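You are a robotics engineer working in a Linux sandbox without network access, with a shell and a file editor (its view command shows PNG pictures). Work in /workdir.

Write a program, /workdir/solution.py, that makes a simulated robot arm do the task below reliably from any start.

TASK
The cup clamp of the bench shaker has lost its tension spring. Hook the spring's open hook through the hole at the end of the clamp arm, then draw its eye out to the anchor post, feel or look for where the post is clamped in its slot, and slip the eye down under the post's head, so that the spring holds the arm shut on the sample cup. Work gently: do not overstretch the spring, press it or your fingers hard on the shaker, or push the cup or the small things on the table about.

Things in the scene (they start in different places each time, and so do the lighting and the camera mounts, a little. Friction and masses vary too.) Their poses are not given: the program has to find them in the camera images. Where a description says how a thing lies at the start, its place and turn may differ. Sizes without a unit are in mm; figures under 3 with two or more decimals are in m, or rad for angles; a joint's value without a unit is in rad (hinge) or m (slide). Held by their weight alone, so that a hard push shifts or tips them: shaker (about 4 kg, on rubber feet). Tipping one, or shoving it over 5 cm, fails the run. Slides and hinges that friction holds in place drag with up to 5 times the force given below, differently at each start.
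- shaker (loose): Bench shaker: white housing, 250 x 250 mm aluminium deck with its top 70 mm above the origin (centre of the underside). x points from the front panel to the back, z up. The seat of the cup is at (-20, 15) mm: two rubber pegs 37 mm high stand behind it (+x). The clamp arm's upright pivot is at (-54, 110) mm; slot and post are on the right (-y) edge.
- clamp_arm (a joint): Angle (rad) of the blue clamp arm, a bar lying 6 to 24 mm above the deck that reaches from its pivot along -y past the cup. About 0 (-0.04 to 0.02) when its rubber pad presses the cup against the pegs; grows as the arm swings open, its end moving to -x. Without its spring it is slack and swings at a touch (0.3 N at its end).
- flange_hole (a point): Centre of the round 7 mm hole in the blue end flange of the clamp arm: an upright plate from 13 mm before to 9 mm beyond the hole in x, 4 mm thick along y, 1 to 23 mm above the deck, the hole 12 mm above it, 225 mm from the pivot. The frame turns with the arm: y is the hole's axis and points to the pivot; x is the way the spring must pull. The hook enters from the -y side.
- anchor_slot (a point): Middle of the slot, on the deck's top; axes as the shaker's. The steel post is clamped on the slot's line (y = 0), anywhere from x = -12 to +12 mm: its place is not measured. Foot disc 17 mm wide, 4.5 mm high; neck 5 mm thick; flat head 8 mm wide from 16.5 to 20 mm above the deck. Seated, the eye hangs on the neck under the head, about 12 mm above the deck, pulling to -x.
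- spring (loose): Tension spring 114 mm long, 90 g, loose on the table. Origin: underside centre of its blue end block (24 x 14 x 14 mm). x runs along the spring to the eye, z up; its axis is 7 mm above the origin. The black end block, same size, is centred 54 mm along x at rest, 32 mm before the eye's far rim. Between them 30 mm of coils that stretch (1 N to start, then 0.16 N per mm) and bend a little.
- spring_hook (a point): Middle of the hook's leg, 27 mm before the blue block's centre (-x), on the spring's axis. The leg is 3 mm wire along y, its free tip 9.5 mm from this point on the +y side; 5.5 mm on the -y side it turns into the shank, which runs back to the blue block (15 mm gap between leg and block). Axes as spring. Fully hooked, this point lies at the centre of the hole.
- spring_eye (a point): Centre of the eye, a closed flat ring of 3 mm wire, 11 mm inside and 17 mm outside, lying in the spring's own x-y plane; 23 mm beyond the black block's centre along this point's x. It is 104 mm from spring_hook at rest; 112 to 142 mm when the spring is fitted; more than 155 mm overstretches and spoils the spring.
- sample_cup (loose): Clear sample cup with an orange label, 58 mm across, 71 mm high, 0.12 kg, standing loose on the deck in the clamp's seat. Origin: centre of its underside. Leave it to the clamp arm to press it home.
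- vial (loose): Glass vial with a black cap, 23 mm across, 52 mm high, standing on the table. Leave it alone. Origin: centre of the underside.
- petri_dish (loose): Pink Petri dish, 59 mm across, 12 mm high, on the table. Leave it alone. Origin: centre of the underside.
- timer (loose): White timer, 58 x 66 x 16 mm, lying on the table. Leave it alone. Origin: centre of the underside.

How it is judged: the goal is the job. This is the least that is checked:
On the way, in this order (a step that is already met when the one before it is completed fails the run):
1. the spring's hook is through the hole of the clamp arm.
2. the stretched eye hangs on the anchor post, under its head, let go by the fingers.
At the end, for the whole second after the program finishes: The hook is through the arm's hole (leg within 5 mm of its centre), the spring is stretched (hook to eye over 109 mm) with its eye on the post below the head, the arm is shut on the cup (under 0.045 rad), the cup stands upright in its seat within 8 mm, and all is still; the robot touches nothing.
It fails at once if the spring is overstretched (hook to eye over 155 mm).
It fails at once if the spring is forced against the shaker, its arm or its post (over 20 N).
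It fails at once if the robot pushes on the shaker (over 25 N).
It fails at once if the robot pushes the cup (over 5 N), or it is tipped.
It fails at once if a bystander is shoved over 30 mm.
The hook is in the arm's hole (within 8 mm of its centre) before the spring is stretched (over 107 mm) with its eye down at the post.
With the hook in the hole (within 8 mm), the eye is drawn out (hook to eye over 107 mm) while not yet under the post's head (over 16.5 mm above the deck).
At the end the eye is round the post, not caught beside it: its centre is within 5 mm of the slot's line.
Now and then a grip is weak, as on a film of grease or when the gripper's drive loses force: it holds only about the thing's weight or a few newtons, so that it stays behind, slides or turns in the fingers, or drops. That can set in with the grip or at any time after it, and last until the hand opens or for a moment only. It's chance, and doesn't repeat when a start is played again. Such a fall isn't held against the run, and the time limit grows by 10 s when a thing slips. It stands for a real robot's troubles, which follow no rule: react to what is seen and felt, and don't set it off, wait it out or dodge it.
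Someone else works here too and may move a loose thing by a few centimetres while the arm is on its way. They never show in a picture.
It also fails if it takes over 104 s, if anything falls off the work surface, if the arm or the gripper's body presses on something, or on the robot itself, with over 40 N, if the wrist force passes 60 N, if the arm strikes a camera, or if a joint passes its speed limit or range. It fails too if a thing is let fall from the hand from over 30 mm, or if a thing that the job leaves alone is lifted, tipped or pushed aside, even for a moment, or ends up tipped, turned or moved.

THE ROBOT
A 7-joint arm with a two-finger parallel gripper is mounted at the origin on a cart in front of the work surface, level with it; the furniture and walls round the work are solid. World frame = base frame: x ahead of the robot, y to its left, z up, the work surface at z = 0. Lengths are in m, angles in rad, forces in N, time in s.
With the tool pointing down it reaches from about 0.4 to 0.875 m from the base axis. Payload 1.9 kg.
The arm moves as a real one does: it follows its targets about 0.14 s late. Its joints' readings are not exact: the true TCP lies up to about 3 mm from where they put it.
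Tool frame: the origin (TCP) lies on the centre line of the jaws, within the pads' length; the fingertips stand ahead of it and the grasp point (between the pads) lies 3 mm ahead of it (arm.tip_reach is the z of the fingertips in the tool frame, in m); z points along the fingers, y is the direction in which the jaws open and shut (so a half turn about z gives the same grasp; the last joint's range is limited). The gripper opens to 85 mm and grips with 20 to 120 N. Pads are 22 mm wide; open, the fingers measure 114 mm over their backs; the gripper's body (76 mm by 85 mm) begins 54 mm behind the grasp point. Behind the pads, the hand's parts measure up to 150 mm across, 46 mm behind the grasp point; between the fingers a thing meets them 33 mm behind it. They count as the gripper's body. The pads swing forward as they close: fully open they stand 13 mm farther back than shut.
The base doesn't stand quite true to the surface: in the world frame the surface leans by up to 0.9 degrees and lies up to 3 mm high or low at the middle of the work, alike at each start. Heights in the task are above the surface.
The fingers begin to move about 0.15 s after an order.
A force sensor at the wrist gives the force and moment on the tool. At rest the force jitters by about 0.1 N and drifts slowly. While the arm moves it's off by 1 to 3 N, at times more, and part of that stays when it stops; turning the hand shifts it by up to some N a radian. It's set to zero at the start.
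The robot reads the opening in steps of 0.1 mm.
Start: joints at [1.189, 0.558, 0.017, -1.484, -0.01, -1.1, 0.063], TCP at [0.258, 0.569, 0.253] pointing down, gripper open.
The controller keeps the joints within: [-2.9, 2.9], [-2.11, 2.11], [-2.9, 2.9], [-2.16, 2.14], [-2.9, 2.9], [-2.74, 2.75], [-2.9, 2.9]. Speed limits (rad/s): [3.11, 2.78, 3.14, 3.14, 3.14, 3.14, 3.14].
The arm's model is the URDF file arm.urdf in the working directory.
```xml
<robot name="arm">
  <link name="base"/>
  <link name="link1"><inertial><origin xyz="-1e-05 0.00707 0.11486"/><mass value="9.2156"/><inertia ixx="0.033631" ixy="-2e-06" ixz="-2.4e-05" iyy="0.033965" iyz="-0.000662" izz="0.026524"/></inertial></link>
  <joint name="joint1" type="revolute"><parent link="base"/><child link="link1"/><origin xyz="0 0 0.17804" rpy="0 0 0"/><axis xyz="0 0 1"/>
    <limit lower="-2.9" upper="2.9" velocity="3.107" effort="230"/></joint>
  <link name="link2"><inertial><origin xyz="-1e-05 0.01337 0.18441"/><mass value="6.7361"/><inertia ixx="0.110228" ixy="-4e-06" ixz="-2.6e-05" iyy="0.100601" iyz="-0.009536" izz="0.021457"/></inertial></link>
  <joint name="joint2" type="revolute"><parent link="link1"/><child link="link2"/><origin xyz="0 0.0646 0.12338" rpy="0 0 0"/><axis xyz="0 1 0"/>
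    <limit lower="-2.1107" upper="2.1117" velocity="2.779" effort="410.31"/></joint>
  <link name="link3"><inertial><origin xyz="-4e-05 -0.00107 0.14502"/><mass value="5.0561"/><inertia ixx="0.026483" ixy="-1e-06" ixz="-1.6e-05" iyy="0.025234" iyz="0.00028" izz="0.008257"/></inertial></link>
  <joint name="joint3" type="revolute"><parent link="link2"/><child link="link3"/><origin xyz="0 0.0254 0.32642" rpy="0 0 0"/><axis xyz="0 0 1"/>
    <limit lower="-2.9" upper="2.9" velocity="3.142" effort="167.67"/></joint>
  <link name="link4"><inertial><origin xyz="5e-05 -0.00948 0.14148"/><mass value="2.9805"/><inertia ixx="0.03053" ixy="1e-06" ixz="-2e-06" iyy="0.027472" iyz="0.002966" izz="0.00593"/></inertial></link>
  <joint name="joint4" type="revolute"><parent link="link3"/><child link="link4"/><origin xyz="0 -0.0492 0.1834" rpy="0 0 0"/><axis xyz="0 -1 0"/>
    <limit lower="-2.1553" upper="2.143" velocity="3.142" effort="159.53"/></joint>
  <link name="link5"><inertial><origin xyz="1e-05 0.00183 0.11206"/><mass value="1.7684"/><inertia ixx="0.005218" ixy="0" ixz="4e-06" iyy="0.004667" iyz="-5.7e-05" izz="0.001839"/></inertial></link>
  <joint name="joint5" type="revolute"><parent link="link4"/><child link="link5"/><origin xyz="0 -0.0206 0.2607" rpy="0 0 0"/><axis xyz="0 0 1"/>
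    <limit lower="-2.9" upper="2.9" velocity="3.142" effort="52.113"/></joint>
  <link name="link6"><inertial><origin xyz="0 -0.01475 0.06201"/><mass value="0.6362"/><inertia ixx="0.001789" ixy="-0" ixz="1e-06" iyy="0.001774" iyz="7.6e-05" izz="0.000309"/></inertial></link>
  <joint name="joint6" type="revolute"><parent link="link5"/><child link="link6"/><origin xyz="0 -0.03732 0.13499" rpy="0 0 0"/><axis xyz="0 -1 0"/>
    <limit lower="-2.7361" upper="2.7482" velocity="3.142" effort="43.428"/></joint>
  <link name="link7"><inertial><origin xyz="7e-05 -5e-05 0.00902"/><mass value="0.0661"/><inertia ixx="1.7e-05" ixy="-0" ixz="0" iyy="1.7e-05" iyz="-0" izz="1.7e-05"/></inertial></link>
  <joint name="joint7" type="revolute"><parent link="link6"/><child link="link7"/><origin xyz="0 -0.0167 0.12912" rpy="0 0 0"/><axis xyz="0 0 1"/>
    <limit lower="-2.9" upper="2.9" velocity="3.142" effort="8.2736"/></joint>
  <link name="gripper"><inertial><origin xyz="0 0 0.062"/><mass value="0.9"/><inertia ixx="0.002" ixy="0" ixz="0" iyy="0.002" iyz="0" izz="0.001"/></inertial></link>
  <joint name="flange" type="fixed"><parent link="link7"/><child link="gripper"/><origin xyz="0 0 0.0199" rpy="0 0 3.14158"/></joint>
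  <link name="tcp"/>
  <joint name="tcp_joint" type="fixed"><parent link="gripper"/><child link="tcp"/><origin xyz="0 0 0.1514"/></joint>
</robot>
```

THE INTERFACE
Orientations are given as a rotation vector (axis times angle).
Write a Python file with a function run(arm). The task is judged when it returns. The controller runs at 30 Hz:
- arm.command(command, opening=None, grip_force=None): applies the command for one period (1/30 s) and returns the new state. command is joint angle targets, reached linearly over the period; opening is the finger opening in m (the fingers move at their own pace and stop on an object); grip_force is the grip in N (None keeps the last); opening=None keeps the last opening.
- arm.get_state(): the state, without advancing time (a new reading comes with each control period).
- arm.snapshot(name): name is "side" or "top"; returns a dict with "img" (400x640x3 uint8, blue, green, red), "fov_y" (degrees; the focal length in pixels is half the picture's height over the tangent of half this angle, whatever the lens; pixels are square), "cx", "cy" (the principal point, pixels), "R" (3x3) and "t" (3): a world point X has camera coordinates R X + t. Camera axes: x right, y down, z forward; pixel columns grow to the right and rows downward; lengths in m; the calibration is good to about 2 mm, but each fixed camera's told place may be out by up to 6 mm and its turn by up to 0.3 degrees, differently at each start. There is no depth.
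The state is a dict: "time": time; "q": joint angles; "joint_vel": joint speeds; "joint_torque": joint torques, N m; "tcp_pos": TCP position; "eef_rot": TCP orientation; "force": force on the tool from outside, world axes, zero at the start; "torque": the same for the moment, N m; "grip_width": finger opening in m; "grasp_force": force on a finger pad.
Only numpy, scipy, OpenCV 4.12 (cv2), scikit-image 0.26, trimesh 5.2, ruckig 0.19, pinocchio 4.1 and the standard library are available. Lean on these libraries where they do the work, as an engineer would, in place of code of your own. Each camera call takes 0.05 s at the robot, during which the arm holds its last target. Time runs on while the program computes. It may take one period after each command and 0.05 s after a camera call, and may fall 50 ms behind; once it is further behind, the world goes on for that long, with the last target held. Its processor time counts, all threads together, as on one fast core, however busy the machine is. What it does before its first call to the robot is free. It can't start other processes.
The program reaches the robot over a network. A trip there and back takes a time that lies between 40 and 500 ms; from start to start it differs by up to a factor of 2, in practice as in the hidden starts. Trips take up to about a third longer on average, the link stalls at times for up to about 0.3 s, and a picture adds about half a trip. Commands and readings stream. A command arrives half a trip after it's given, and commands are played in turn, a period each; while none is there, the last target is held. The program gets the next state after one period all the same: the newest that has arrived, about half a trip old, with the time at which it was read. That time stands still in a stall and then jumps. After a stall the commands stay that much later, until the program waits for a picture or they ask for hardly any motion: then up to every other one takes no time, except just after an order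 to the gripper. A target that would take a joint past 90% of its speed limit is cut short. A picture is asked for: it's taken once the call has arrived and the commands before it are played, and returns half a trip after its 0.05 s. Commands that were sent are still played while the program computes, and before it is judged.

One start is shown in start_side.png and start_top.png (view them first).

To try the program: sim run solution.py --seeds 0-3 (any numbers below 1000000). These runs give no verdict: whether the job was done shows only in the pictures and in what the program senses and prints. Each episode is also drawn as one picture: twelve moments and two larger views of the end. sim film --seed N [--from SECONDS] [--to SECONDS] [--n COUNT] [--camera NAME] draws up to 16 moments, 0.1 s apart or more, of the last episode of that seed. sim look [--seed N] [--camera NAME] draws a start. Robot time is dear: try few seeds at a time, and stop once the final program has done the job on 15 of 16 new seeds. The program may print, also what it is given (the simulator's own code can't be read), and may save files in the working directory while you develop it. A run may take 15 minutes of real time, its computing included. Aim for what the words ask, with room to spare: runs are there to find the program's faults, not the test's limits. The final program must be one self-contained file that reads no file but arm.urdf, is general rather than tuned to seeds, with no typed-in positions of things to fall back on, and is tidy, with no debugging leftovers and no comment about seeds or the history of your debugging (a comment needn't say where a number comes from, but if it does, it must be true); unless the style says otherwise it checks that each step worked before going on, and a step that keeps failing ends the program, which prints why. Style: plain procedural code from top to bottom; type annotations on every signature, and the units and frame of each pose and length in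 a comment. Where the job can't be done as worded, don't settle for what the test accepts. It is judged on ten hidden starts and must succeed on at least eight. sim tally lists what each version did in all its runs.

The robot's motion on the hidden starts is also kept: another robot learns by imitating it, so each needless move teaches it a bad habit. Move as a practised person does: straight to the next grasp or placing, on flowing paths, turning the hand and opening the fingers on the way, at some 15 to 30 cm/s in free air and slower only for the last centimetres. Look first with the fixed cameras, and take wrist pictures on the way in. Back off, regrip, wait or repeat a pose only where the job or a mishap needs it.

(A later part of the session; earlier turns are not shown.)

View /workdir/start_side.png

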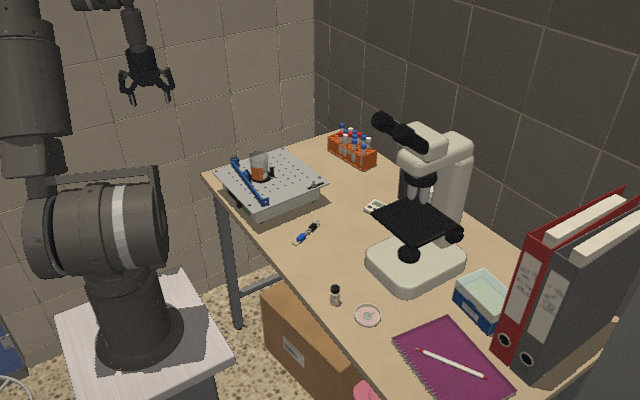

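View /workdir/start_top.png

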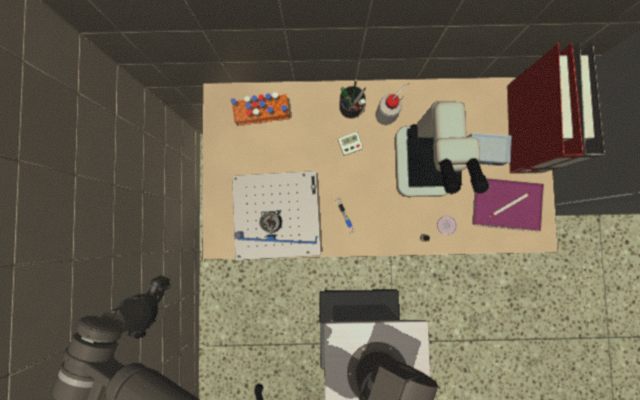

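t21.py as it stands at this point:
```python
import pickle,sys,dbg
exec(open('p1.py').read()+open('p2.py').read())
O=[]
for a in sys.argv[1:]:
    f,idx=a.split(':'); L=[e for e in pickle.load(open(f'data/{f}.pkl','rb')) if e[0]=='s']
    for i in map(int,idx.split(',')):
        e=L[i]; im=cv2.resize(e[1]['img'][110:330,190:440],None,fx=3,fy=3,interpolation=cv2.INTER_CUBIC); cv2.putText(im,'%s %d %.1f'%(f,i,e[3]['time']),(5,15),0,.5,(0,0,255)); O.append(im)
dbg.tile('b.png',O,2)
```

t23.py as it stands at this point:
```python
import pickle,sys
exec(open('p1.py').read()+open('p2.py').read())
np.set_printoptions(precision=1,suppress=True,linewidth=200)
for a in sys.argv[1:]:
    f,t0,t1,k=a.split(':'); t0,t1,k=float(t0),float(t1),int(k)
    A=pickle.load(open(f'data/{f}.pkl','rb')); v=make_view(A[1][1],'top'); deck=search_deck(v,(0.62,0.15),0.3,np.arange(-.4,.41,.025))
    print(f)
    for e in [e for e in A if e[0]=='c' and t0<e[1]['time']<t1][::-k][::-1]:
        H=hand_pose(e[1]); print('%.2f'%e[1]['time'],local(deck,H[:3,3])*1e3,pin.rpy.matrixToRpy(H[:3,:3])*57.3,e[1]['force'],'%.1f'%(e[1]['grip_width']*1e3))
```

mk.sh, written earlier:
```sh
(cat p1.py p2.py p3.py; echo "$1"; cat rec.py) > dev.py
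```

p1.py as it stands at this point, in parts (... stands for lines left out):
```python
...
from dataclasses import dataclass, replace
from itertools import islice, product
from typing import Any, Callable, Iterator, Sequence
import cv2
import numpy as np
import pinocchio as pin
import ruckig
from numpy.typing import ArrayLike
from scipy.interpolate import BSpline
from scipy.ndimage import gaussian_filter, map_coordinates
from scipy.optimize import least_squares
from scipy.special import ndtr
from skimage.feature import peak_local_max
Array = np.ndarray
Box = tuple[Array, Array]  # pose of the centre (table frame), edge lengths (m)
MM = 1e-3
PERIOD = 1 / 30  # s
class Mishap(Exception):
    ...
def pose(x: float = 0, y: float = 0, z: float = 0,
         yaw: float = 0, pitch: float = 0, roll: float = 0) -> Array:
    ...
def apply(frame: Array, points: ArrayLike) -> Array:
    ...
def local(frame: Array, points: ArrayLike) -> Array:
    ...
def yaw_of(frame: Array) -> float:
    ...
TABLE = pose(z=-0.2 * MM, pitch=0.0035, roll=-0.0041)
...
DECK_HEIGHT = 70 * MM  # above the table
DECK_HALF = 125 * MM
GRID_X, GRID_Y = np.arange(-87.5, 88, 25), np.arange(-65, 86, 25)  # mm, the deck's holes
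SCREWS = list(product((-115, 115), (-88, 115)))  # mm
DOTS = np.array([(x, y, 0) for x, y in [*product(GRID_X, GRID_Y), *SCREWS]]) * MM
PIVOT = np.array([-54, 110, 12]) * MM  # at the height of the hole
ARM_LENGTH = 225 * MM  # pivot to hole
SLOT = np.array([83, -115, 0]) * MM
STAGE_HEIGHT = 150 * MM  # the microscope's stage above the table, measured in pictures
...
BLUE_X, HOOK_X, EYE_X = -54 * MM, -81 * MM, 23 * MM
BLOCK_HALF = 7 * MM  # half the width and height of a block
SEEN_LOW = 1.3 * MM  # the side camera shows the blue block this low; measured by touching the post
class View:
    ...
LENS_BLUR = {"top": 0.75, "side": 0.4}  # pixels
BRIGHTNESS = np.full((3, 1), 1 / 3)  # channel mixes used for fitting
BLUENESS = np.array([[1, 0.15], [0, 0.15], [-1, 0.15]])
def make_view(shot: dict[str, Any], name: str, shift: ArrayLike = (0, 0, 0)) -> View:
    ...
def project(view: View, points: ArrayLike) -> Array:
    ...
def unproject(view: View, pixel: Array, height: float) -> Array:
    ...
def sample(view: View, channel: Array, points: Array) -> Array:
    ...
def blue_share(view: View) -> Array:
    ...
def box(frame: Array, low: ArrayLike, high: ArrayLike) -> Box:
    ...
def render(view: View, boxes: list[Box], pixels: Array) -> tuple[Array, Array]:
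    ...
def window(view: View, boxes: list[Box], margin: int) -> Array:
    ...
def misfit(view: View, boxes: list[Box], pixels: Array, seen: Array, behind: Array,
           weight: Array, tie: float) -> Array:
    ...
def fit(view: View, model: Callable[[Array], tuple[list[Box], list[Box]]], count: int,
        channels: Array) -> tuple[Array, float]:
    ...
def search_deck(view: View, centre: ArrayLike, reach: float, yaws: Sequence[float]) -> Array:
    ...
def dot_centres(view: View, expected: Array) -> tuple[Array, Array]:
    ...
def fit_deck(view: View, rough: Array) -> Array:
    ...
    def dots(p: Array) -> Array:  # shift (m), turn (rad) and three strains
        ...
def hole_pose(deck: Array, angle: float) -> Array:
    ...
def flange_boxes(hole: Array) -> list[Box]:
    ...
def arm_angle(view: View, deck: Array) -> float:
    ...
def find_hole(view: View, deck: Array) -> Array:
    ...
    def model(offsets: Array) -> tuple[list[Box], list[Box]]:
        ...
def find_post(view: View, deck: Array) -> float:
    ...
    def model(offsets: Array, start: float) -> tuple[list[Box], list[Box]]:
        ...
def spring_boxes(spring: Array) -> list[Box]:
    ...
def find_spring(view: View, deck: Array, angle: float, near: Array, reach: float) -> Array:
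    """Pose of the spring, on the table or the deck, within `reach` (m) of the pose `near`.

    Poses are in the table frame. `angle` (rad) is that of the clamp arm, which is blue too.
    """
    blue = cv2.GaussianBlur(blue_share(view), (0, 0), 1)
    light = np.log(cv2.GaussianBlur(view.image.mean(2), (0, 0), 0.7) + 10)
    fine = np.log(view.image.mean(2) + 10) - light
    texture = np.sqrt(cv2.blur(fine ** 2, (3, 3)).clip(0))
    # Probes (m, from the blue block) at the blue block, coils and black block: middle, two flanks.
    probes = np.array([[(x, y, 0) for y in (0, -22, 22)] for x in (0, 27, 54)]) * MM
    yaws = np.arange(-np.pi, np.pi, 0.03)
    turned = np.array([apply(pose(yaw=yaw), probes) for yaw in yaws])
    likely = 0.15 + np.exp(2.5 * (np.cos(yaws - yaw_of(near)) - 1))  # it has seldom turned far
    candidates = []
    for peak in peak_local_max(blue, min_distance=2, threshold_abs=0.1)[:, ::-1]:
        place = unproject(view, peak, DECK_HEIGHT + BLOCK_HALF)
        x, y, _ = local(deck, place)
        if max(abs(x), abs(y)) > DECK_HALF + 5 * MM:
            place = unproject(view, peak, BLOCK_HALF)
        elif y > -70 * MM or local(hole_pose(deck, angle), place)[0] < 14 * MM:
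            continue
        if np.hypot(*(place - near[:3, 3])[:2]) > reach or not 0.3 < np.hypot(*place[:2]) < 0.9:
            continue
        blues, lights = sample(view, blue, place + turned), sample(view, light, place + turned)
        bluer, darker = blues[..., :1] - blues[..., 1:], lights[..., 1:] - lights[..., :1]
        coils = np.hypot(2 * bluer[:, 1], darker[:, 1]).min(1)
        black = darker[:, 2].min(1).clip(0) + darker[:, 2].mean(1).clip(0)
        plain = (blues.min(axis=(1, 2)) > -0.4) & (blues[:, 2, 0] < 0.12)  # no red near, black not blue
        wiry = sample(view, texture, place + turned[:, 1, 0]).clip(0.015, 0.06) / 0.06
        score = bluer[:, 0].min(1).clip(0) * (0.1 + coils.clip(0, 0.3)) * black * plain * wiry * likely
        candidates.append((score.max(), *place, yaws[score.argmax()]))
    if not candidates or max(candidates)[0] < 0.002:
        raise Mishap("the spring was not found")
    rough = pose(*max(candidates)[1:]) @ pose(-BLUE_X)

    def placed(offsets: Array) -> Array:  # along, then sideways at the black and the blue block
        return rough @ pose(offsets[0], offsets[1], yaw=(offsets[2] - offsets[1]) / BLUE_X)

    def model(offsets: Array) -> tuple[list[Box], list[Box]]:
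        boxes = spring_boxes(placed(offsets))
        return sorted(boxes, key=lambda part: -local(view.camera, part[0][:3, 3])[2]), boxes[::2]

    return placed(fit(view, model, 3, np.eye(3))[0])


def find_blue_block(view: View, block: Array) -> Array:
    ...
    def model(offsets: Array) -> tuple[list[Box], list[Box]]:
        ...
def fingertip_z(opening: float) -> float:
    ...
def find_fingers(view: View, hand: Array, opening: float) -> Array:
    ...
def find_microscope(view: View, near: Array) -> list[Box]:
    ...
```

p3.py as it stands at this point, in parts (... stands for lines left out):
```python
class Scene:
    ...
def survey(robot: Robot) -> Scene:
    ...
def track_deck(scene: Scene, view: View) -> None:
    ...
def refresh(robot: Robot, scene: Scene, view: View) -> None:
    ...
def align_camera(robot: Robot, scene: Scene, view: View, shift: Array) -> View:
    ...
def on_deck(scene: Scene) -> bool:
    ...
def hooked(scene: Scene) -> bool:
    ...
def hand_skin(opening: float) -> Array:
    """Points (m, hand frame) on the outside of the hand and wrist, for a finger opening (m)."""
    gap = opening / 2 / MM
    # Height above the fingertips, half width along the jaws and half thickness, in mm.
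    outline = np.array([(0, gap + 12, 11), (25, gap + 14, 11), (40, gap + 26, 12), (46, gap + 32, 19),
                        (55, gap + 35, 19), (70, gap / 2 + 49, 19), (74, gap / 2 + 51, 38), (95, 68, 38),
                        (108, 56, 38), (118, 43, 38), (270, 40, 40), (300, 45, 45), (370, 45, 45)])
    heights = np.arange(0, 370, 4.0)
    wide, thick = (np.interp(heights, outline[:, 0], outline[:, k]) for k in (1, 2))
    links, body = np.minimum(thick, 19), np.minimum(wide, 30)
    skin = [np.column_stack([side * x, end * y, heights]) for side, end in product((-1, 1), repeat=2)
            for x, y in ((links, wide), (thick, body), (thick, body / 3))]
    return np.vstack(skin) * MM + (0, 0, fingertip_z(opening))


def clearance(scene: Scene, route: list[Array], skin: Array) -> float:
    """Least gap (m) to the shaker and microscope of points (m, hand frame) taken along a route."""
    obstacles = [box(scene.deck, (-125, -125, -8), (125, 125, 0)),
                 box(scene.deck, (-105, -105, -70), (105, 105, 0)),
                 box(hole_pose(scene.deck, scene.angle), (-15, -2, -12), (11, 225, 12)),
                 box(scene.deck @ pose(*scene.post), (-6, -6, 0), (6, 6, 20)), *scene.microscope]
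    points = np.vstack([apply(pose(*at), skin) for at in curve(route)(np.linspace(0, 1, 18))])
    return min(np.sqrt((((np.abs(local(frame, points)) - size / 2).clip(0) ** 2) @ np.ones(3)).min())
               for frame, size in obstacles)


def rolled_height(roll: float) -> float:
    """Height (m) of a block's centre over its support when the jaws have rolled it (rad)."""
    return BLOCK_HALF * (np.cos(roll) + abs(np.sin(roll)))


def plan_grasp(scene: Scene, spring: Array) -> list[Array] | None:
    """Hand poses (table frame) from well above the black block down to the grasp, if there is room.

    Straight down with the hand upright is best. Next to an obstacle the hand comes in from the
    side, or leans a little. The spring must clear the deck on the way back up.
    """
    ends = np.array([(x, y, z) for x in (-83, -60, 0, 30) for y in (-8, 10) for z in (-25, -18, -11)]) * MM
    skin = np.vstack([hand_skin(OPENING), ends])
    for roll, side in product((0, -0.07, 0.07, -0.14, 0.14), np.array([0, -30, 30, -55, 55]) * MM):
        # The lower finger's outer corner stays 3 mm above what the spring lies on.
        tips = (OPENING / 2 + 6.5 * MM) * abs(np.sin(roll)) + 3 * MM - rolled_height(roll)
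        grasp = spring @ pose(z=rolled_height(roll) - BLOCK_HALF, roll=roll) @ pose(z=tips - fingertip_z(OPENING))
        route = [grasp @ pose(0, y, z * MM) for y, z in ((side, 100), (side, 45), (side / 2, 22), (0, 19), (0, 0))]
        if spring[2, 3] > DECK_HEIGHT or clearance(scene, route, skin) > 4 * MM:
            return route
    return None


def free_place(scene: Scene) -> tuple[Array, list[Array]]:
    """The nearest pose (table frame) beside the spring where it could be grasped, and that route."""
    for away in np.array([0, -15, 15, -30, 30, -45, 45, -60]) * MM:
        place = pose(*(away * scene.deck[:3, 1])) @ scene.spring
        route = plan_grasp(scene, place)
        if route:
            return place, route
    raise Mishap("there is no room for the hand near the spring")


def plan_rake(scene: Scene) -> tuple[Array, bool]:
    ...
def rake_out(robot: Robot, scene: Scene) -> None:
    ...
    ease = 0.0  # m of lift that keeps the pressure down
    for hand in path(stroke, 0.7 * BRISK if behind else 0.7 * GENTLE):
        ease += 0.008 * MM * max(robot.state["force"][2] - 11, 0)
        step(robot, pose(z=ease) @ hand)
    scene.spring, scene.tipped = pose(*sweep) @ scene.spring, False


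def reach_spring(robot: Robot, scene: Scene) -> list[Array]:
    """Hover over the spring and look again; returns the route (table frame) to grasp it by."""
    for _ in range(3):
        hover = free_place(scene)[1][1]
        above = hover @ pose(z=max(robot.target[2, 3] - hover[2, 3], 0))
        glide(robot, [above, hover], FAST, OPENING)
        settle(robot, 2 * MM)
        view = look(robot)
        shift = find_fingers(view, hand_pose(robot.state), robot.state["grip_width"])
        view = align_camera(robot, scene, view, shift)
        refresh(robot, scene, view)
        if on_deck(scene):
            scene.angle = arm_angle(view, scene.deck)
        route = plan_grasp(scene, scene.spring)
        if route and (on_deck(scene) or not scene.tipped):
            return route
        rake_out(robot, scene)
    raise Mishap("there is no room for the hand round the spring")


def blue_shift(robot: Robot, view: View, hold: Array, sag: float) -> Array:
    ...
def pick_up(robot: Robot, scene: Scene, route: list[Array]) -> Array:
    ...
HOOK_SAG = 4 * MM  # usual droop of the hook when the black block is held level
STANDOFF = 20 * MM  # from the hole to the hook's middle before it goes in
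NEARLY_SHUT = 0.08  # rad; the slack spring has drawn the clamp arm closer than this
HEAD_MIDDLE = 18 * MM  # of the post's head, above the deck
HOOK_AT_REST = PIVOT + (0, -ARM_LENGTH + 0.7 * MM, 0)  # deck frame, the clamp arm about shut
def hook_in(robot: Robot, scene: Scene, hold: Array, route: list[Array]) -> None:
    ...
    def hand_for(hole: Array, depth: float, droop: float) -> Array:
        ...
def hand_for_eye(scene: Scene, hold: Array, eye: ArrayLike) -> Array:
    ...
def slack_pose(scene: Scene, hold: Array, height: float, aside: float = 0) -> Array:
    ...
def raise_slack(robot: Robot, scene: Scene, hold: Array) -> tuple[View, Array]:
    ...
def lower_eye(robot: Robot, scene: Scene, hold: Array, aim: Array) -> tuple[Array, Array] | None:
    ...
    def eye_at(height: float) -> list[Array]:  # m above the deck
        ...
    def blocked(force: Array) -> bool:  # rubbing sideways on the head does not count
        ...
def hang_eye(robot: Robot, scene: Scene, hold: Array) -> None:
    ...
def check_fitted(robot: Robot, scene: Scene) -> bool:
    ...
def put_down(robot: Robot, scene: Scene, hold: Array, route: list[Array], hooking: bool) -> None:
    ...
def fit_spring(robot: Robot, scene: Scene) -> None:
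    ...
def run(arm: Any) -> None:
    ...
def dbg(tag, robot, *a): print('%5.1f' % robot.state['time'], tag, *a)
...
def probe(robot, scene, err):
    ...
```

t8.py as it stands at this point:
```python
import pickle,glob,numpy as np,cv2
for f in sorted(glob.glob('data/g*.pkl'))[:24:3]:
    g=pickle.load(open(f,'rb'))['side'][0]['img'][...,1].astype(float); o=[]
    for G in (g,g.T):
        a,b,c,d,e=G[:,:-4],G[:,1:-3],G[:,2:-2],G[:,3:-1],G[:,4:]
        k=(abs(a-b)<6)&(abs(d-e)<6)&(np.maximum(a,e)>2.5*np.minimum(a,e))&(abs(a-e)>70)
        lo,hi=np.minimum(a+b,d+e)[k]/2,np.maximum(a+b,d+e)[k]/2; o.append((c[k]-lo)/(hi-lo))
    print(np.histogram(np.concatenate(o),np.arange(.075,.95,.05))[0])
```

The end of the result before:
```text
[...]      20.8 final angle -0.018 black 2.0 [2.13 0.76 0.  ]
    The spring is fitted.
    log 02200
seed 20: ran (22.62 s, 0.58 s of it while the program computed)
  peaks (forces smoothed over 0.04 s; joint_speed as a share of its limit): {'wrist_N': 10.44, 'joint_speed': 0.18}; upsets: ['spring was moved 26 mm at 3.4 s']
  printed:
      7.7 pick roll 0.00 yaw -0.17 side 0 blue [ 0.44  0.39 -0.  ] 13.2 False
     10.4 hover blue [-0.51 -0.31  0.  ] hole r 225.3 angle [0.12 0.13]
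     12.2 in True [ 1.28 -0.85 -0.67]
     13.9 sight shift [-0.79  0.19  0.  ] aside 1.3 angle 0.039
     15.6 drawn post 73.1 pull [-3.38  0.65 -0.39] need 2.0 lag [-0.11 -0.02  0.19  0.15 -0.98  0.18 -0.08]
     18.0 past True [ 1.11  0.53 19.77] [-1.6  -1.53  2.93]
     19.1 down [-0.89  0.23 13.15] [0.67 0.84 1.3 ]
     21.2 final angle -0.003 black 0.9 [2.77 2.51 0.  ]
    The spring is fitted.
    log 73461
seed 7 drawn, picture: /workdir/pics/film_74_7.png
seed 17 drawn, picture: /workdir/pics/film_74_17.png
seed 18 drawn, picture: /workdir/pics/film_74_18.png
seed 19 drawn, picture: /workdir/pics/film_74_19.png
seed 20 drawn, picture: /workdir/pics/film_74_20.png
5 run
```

```bash
cd /workdir && export OMP_NUM_THREADS=1; python t21.py r7_35939:3,4,5,6; python t23.py r7_35939:7.5:10.8:3
```

View /workdir/b.png

```text
r7_35939
7.58 [  28.9 -322.3  -45.2] [ -0.   -0.  -11.1] [-1.8 -0.7 10.5] 13.2
7.67 [  28.7 -322.3  -44.8] [ -0.    0.  -11.1] [ 0.5 -0.3 -1.1] 13.2
7.78 [  26.4 -322.5  -38.8] [ -0.1   0.4 -11.1] [ 0.5 -0.6 -2.1] 13.2
7.88 [  25.4 -322.7  -28.4] [ -0.1   0.4 -11.1] [ 0.3 -0.4 -0.4] 13.2
7.95 [  24.  -322.9  -17.1] [ -0.2   0.5 -11.1] [-0.  -0.7 -1. ] 13.2
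8.08 [  22.5 -323.2    6.9] [ -0.2   0.5 -11.1] [-1.   0.  -0.8] 13.2
8.18 [  23.1 -323.1   24.6] [ -0.2   0.4 -11.2] [-1.3 -1.7 -1.5] 13.2
8.28 [  22.3 -313.7   40.1] [ -0.2   0.1 -11.4] [ 0.2 -2.9  0.6] 17.0
8.35 [  22.  -302.    45.4] [ -0.1  -0.1 -11.3] [ 1.2 -1.7 -1.6] 17.0
8.47 [  21.4 -277.    49.4] [ -0.   -0.5 -11. ] [-0.   0.1  0.4] 8.6
8.57 [  16.  -257.4   48.5] [ -0.1  -0.2 -10.8] [-0.2  0.1  0.6] 0.0
8.68 [  11.5 -238.3   47.3] [ -0.1  -0.2 -10.6] [-0.2  0.1 -0.8] 0.0
8.78 [   9.4 -229.1   46.6] [ -0.   -0.3 -10.4] [-0.6 -0.9  0.2] 0.0
8.88 [   8.5 -227.3   46.2] [ -0.   -0.3 -10.4] [ 0.1 -0.9 -0.2] 0.0
8.97 [   8.1 -227.4   45.6] [ -0.1  -0.3 -10.5] [ 0.1 -0.4 -0.1] 0.0
9.07 [   7.5 -227.5   44.4] [ -0.1  -0.2 -10.5] [-0.1 -0.2 -0.1] 0.0
9.18 [   7.2 -227.6   43.7] [ -0.1  -0.1 -10.5] [-0.1 -0.6 -0.3] 0.0
9.28 [   6.8 -227.2   43.4] [ -0.1  -0.1 -10.6] [-0.2 -1.1 -0.2] 0.0
9.38 [   6.6 -226.7   43.3] [ -0.1  -0.  -10.6] [-0.5 -0.9 -0. ] 0.0
9.47 [   6.5 -226.4   43.2] [ -0.   -0.  -10.5] [-0.5 -0.9 -0. ] 0.0
9.57 [   6.5 -226.3   43.2] [ -0.   -0.  -10.5] [-0.4 -0.6  0.1] 2.5
9.67 [   6.5 -226.3   43.1] [ -0.   -0.  -10.5] [-0.4 -0.7  0.3] 15.8
9.78 [   6.4 -226.2   43.1] [ -0.   -0.  -10.5] [-0.5 -0.8  0.2] 25.9
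9.88 [   6.4 -225.9   43.1] [ -0.   -0.  -10.5] [-0.1 -0.8  0.3] 26.0
9.97 [   6.4 -225.5   43. ] [  0.   -0.  -10.5] [-0.1 -0.8  0.2] 26.0
10.07 [   6.4 -225.5   43. ] [  0.   -0.  -10.5] [-0.3 -0.8  0.2] 26.0
10.18 [   6.4 -225.5   43. ] [  0.   -0.  -10.5] [-0.2 -0.8  0.2] 26.0
10.28 [   5.8 -225.6   43.1] [ -0.    0.1 -10.5] [ 0.  -0.8 -0.4] 26.0
10.38 [   2.9 -226.4   46.6] [ -0.2   0.5 -10.5] [-0.9 -1.1 -0.1] 26.0
10.47 [   1.  -227.    52.3] [ -0.3   0.6 -10.5] [-0.4 -1.  -1.2] 26.0
10.57 [   3.  -226.5   62.6] [ -0.1   0.3 -10.5] [-0.2 -0.9  1.2] 26.0
10.68 [   5.  -226.    71.4] [ -0.    0.1 -10.5] [-0.6 -0.5  0.8] 26.0
10.78 [   5.7 -225.6   77.7] [  0.   -0.  -10.6] [-0.4 -1.1  0.6] 26.0
```

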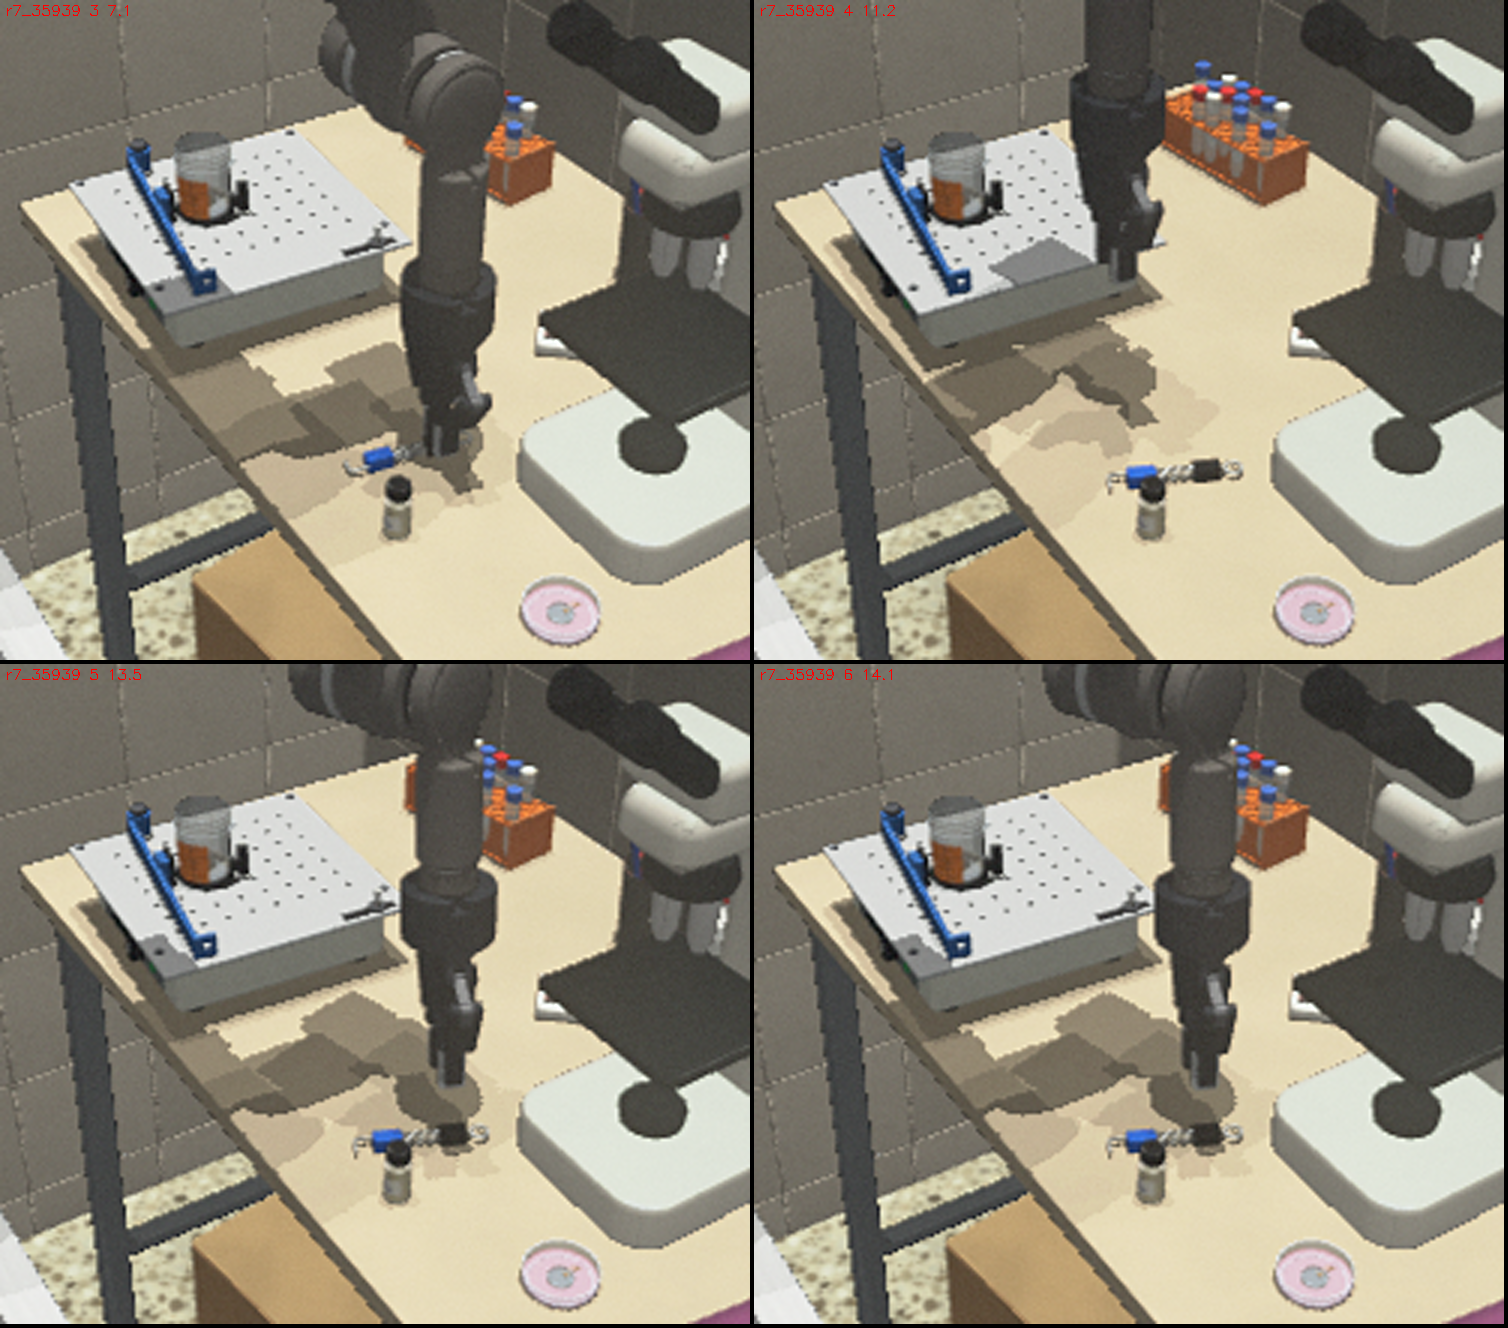

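```bash
cd /workdir && export OMP_NUM_THREADS=1; cat > t25.py <<'E'
import pickle,sys
src=open('p1.py').read().replace("    if not candidates or max","    print(np.array(sorted(candidates)[::-1][:3]).round(3).tolist())\n    if not candidates or max")
exec(src+open('p2.py').read()+open('p3.py').read())
np.set_printoptions(precision=3,suppress=True)
L=[e for e in pickle.load(open('data/r7_35939.pkl','rb')) if e[0]=='s']
it=iter(L)
class A: snapshot=lambda n:next(it)[1]; get_state=lambda:{}
r=Robot(A,{'time':0},None,np.eye(4),np.zeros(3)); sc=survey(r); print([(f[:3,3]-s/2,f[:3,3]+s/2) for f,s in sc.microscope])
for e in L[4:7]:
    H=hand_pose(e[3]); v=make_view(e[1],'side',r.side_shift); s=find_spring(v,sc.deck,sc.angle,H,.2); print(H[:3,3],yaw_of(H),s[:3,3],yaw_of(s),plan_grasp(sc,s) is not None, find_fingers(v,H,.026))
E
python t25.py
```

```text
[[0.222, 0.451, -0.019, 0.007, -0.112], [0.043, 0.838, 0.084, 0.007, -0.832], [0.0, 0.821, 0.271, 0.007, -3.142]]
[(array([ 0.521, -0.238,  0.135]), array([ 0.698, -0.08 ,  0.165])), (array([ 0.529, -0.23 ,  0.25 ]), array([ 0.69 , -0.118,  0.43 ]))]
[[0.42, 0.443, -0.034, 0.007, -0.592]]
[0.482 0.07  0.153] -0.18443648601398313 [ 0.493 -0.062  0.007] -0.39539048385579106 False [ 0.004 -0.001  0.   ]
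[[0.273, 0.445, -0.035, 0.007, -0.502]]
[ 0.496 -0.038  0.072] -0.39487811465190453 [ 0.494 -0.062  0.007] -0.39392373303424666 False [ 0.005 -0.    -0.   ]
[[0.271, 0.445, -0.035, 0.007, -0.562]]
[ 0.496 -0.038  0.072] -0.3949558311062813 [ 0.493 -0.062  0.007] -0.39181991146697703 False [ 0.004 -0.001 -0.   ]
```

```bash
cd /workdir && export OMP_NUM_THREADS=1; python - <<'E'
s=open('p3.py').read()
def rep(a,b):
    global s
    assert a in s,a
    s=s.replace(a,b)
i=s.index('def free_place'); j=s.index('def reach_spring')
s=s[:i]+'''def free_place(scene: Scene) -> tuple[float, list[Array]]:
    """Least shift (m, along the deck's y) that lets the spring be grasped, and the route there."""
    for shift in np.array([0, -15, 15, -30, 30, -45, 45, -60, 60]) * MM:
        route = plan_grasp(scene, pose(*(shift * scene.deck[:3, 1])) @ scene.spring)
        if route:
            return shift, route
    raise Mishap("there is no room for the hand near the spring")


def plan_rake(scene: Scene, way: int) -> tuple[Array, bool]:
    """Hand pose (table frame) to rake from, and whether it is behind the black block or on top.

    The block is to go along the deck's y times `way`. The shut fingers lean that way, as little
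    as will do, and their lower corner does the work.
    """
    x, y, _ = local(scene.deck, scene.spring[:3, 3])
    skew = yaw_of(scene.spring) - yaw_of(scene.deck)
    beyond = (BLOCK_HALF + 9 * MM * abs(np.sin(skew))) / max(abs(np.cos(skew)), 0.5) + 5 * MM
    skin = hand_skin(0)
    for behind, lean in product(BEH, np.arange(0.1, 0.7, 0.05)):
        aside, height = (beyond + 7 * MM * np.tan(lean), BLOCK_HALF) if behind else (1 * MM, 2 * BLOCK_HALF)
        corner = scene.deck @ pose(x, y - way * aside, height - DECK_HEIGHT)
        hand = corner @ pose(yaw=-np.pi / 2, pitch=-way * lean) @ pose(way * 11 * MM, 0, -fingertip_z(0))
        stroke_end = pose(*(way * 40 * MM * scene.deck[:3, 1])) @ hand
        if min(clearance(scene, [hand, end], skin) for end in (hand @ pose(z=90 * MM), stroke_end)) > 3 * MM:
            dbg0('rake D %.0f skew %.2f lean %.2f %s' % (-y*1e3-125, skew, lean, behind), way)
            return hand, behind
    raise Mishap("the spring lies where the fingers cannot get at it")


def rake_out(robot: Robot, scene: Scene, shift: float) -> None:
    """Sweep the black block a good `shift` (m) along the deck's y, into the open.

    If there is no getting behind the block it is dragged by its top. The same stroke tips a
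    spring that lies on its side back over.
    """
    way = 1 if shift > 0 else -1
    start, behind = plan_rake(scene, way)
    sweep = (shift + way * 25 * MM) * scene.deck[:3, 1]
    glide(robot, [pose(z=40 * MM) @ robot.target, start @ pose(z=90 * MM), start @ pose(z=25 * MM)], FAST, 0.0)
    settle(robot, 2 * MM)
    if not feel_along(robot, [start if behind else start @ pose(z=3 * MM)], GENTLE, changed(robot, 6.0)):
        glide(robot, [start @ pose(z=60 * MM)], BRISK)
        raise Mishap("the fingers met something on their way to the spring")
    settle(robot, 1.5 * MM)
    if not behind:
        feel_along(robot, [start @ pose(z=-4 * MM)], CREEP, changed(robot, 2.0))
    stroke = [pose(*(share * sweep + (0, 0, lift))) @ robot.target
              for share, lift in ((0, 0), (0.7, 0), (1.05, 0), (1.05, 40 * MM))]
    ease = 0.0  # m of lift that keeps the pressure down
    for hand in path(stroke, 0.7 * (BRISK if behind else GENTLE)):
        ease += 0.008 * MM * max(robot.state["force"][2] - 11, 0)
        step(robot, pose(z=ease) @ hand)
    scene.spring, scene.tipped = pose(*sweep) @ scene.spring, False


'''+s[j:]
rep('''        route = plan_grasp(scene, scene.spring)
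        if route and (on_deck(scene) or not scene.tipped):
            return route
        rake_out(robot, scene)''','''        shift, route = free_place(scene)
        if on_deck(scene) or not (shift or scene.tipped):
            return route
        rake_out(robot, scene, shift)''')
rep('''        shift = find_fingers(view, hand_pose(robot.state), robot.state["grip_width"])
        view = align_camera(robot, scene, view, shift)
''','''        fingers = find_fingers(view, hand_pose(robot.state), robot.state["grip_width"])
        view = align_camera(robot, scene, view, fingers)
''')
rep('''    links, body = np.minimum(thick, 19), np.minimum(wide, 30)
''','''    links, body = np.minimum(thick, 19), np.minimum(wide, 24)
''')
rep("((links, wide), (thick, body), (thick, body / 3))","((links, wide), ((links + 3 * thick) / 4, body), (thick, body / 3))")
open('p3.py','w').write(s)
E
cat > t26.py <<'E'
import pickle,glob,sys,time
exec(open('p1.py').read()+open('p2.py').read()+open('p3.py').read())
rng=np.random.default_rng(0); out=[]; dbg0=lambda*a:None
for f in sorted(glob.glob('data/g*.pkl')):
    d=pickle.load(open(f,'rb'))
    class A: snapshot=lambda n:d[n][0]; get_state=lambda:{}
    r=Robot(A,{'time':0},None,np.eye(4),np.zeros(3)); sc=survey(r); s0=sc.spring; o=[]
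    for a in np.arange(0,6.2,np.pi/4):
        sc.spring=pose(.03*np.cos(a),.03*np.sin(a))@s0
        t=time.process_time()
        try:
            sh,route=free_place(sc)
            if sh: h,b=plan_rake(sc,1 if sh>0 else -1); o.append('%+d%s%.1f'%(sh*1e3,'b' if b else 'T',abs(pin.rpy.matrixToRpy(h[:3,:3])[1])))
            else: o.append('.')
        except Mishap: o.append('XX')
    print(f[6:-4],' '.join(o))
E
python t26.py
```

```text
0 . . . . . . . .
02200 . . . . . . . .
1 . . . . . . . .
10082 . . . . . . . .
10963 . . . . . . . .
13938 -45T0.3 XX XX -45T0.6 -30b0.5 -15b0.1 . -15b0.2
2 . . . . . +15b0.4 +30b0.4 +15b0.4
21132 -15b0.4 -30T0.2 -45T0.4 -30T0.2 -15b0.3 . . .
3 . . . . . +30b0.4 +30b0.5 +30b0.4
35939 . . . . . . +15b0.4 +15b0.3
37122 . . . . . . . .
43839 . . . . . . . .
46396 . -30T0.4 XX -30T0.3 -15b0.3 . . .
47034 . . . . . . . .
48364 . . . . . . . .
65805 . . . . . +15b0.2 +15b0.4 +15b0.2
73461 . . -15b0.1 . . . . .
73778 . . . . . . . +15b0.3
76370 . . . . . . . .
76818 . . . . . . . .
83864 -30T0.1 XX XX XX -15b0.3 . . .
85429 . -15b0.1 -15b0.3 -15b0.2 . . . .
86838 . -15b0.2 -15b0.3 -15b0.1 . . . .
89799 . . . . . . . .
```

```bash
cd /workdir && sh mk.sh "TAG='r8'
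_fm=find_microscope
def find_microscope(v,n): return [(pose(y=.025*(n[1]<-.03))@f,s) for f,s in _fm(v,n)]"; sim run dev.py --seeds 3,10,22,23
```

```text
seed 3: ran (25.1 s, 2.58 s of it while the program computed)
  peaks (forces smoothed over 0.04 s; joint_speed as a share of its limit): {'wrist_N': 10.18, 'joint_speed': 0.16}; upsets: ['spring was moved 25 mm at 4.2 s']
  printed:
      8.8 pick roll -0.07 yaw -0.14 side 55 blue [-0.33  0.7   0.05] 13.3 False
     12.0 hover blue [ 0.07  0.31 -0.  ] hole r 224.7 angle [0.1 0.1]
     14.2 in True [-0.63 -0.6  -1.18]
     16.1 sight shift [ 0.22 -0.14  0.  ] aside 0.0 angle 0.036
     18.3 drawn post 80.6 pull [-4.67  0.17 -0.29] need 2.6 lag [-0.05 -0.03  0.56  0.08  0.09  0.53  0.09]
     20.7 past True [ 0.28 -0.22 19.33] [0.03 0.72 0.36]
     21.7 down [-0.86 -0.71 13.47] [0.62 1.12 1.56]
     23.7 final angle -0.012 black 1.4 [3.14 0.54 0.  ]
    The spring is fitted.
    log 63934
seed 10: ran (30.75 s, 0.89 s of it while the program computed)
  peaks (forces smoothed over 0.04 s; joint_speed as a share of its limit): {'wrist_N': 7.04, 'joint_speed': 0.56}
  printed:
    rake D 42 skew 0.32 lean 0.25 True -1
     15.7 pick roll -0.00 yaw -0.28 side 0 blue [0.08 3.55 0.  ] 13.1 False
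     18.4 hover blue [ 0.16  0.15 -0.  ] hole r 225.6 angle [0.13 0.14]
     20.2 in True [ 0.5  -0.12 -0.75]
     21.9 sight shift [0.84 0.59 0.  ] aside 0.0 angle 0.028
     23.7 drawn post 74.1 pull [-4.   -0.58 -0.32] need 2.0 lag [-0.04 -0.02  0.03  0.14 -0.95  0.27  0.05]
     26.1 past True [ 0.58  0.07 19.38] [-0.8  -0.89  1.91]
     27.3 down [-1.35 -0.68 13.76] [0.26 2.85 0.61]
     29.4 final angle -0.014 black 1.9 [0.87 0.67 0.  ]
    The spring is fitted.
    log 46396
seed 22: ran (22.66 s, 0.63 s of it while the program computed)
  peaks (forces smoothed over 0.04 s; joint_speed as a share of its limit): {'wrist_N': 10.47, 'joint_speed': 0.18}
  printed:
      7.5 pick roll -0.00 yaw -0.28 side 0 blue [0.26 1.41 0.  ] 13.2 False
     10.1 hover blue [0.68 0.65 0.  ] hole r 225.6 angle [0.13 0.13]
     11.9 in True [-0.03 -0.26 -0.87]
     13.4 sight shift [0.56 0.18 0.  ] aside 0.0 angle 0.033
     15.9 drawn post 94.8 pull [-7.01  0.35 -0.42] need 3.7 lag [-0.13 -0.69 -0.5   0.18 -0.93  1.92 -0.29]
     18.2 past True [-0.4   0.56 19.2 ] [0.51 0.49 0.84]
     19.3 down [-2.01  0.22 13.74] [0.87 0.98 1.13]
     21.2 final angle -0.015 black 2.2 [ 2.25  2.6  -0.  ]
    The spring is fitted.
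    log 47034
seed 23: ran (23.17 s, 0.79 s of it while the program computed)
  peaks (forces smoothed over 0.04 s; joint_speed as a share of its limit): {'wrist_N': 8.6, 'joint_speed': 0.34}; upsets: ['spring was moved 27 mm at 3.3 s']
  printed:
      7.8 pick roll -0.00 yaw 0.24 side 0 blue [ 0.22 -0.37 -0.  ] 13.2 False
     10.6 hover blue [-0.21  0.7  -0.  ] hole r 225.1 angle [0.14 0.15]
     12.3 in True [-0.97 -1.67 -0.7 ]
     14.2 sight shift [0.23 0.69 0.  ] aside 0.0 angle 0.032
     16.5 drawn post 90.8 pull [-5.08  0.8  -0.38] need 3.4 lag [-0.09 -0.59  0.31 -0.03 -1.16  1.48 -0.04]
     18.8 past True [-0.18  0.11 19.2 ] [0.32 0.39 0.7 ]
     19.8 down [-1.77 -0.52 13.49] [0.37 1.05 0.99]
     21.8 final angle -0.023 black 2.2 [1.28 2.88 0.  ]
    The spring is fitted.
    log 37122
seed 3 drawn, picture: /workdir/pics/film_78_3.png
seed 10 drawn, picture: /workdir/pics/film_78_10.png
seed 22 drawn, picture: /workdir/pics/film_78_22.png
seed 23 drawn, picture: /workdir/pics/film_78_23.png
4 run
```

```bash
cd /workdir && export OMP_NUM_THREADS=1; python - <<'E'
s=open('p3.py').read()
def rep(a,b):
    global s
    assert a in s,a
    s=s.replace(a,b)
rep('''def clearance(scene: Scene, route: list[Array], skin: Array) -> float:
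    """Least gap (m) to the shaker and microscope of points (m, hand frame) taken along a route."""''','''def is_clear(scene: Scene, route: list[Array], skin: Array, margin: float) -> bool:
    """Whether points (m, hand frame) on a route (table frame) miss the obstacles by `margin` (m)."""''')
i=s.index("    points = np.vstack([apply(pose(*at), skin)"); j=s.index("def rolled_height")
s=s[:i]+'''    for place in curve(route)(np.linspace(1, 0, 18)):
        for frame, size in obstacles:
            outside = (np.abs(apply(np.linalg.inv(frame) @ pose(*place), skin)) - size / 2).clip(0)
            if (outside ** 2 @ np.ones(3)).min() < margin ** 2:
                return False
    return True


'''+s[j:]
rep("clearance(scene, route, skin) > 4 * MM","is_clear(scene, route, skin, 4 * MM)")
rep("min(clearance(scene, [hand, end], skin) for end in (hand @ pose(z=90 * MM), stroke_end)) > 3 * MM","all(is_clear(scene, [end, hand], skin, 3 * MM) for end in (hand @ pose(z=90 * MM), stroke_end))")
open('p3.py','w').write(s)
E
time python t26.py | head -9; sh mk.sh "TAG='r9'
_fm=find_microscope
def find_microscope(v,n): return [(pose(y=.04)@f,s) for f,s in _fm(v,n)]"; sim run dev.py --seeds 11
```

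```text
0 . . . . . . . .
02200 . . . . . . . .
1 . . . . . . . .
10082 . . . . . . . .
10963 . . . . . . . .
13938 -45T0.3 XX XX -45T0.6 -30b0.5 -15b0.1 . -15b0.2
2 . . . . . +15b0.4 +30b0.4 +15b0.4
21132 -15b0.4 -30T0.2 -45T0.4 -30T0.2 -15b0.3 . . .
3 . . . . . +30b0.4 +30b0.5 +30b0.4
seed 11: ran (29.82 s, 0.65 s of it while the program computed)
  peaks (forces smoothed over 0.04 s; joint_speed as a share of its limit): {'wrist_N': 7.73, 'joint_speed': 0.86}
  printed:
    rake D 117 skew -0.47 lean 0.45 True 1
     15.1 pick roll 0.00 yaw 0.18 side 30 blue [ 2.12 -0.41 -0.  ] 13.2 False
     17.7 hover blue [-1.9   1.72  0.  ] hole r 225.4 angle [0.1  0.11]
     19.4 in True [-0.36  0.55 -1.09]
     20.8 sight shift [-0.28  0.99  0.  ] aside 0.0 angle 0.034
     23.2 drawn post 93.7 pull [-5.79  1.62 -0.28] need 3.6 lag [-0.08 -0.6   0.06  0.34 -0.61  1.94 -0.22]
     25.5 past True [-0.46  0.02 19.08] [ 0.63 -0.48  0.38]
     26.6 down [-2.28 -0.57 13.14] [1.05 0.77 0.59]
     28.4 final angle -0.015 black 1.3 [ 2.03  2.33 -0.  ]
    The spring is fitted.
    log 65805
seed 11 drawn, picture: /workdir/pics/film_79_11.png
1 run

real	0m11.130s
user	0m10.561s
sys	0m0.527s
```

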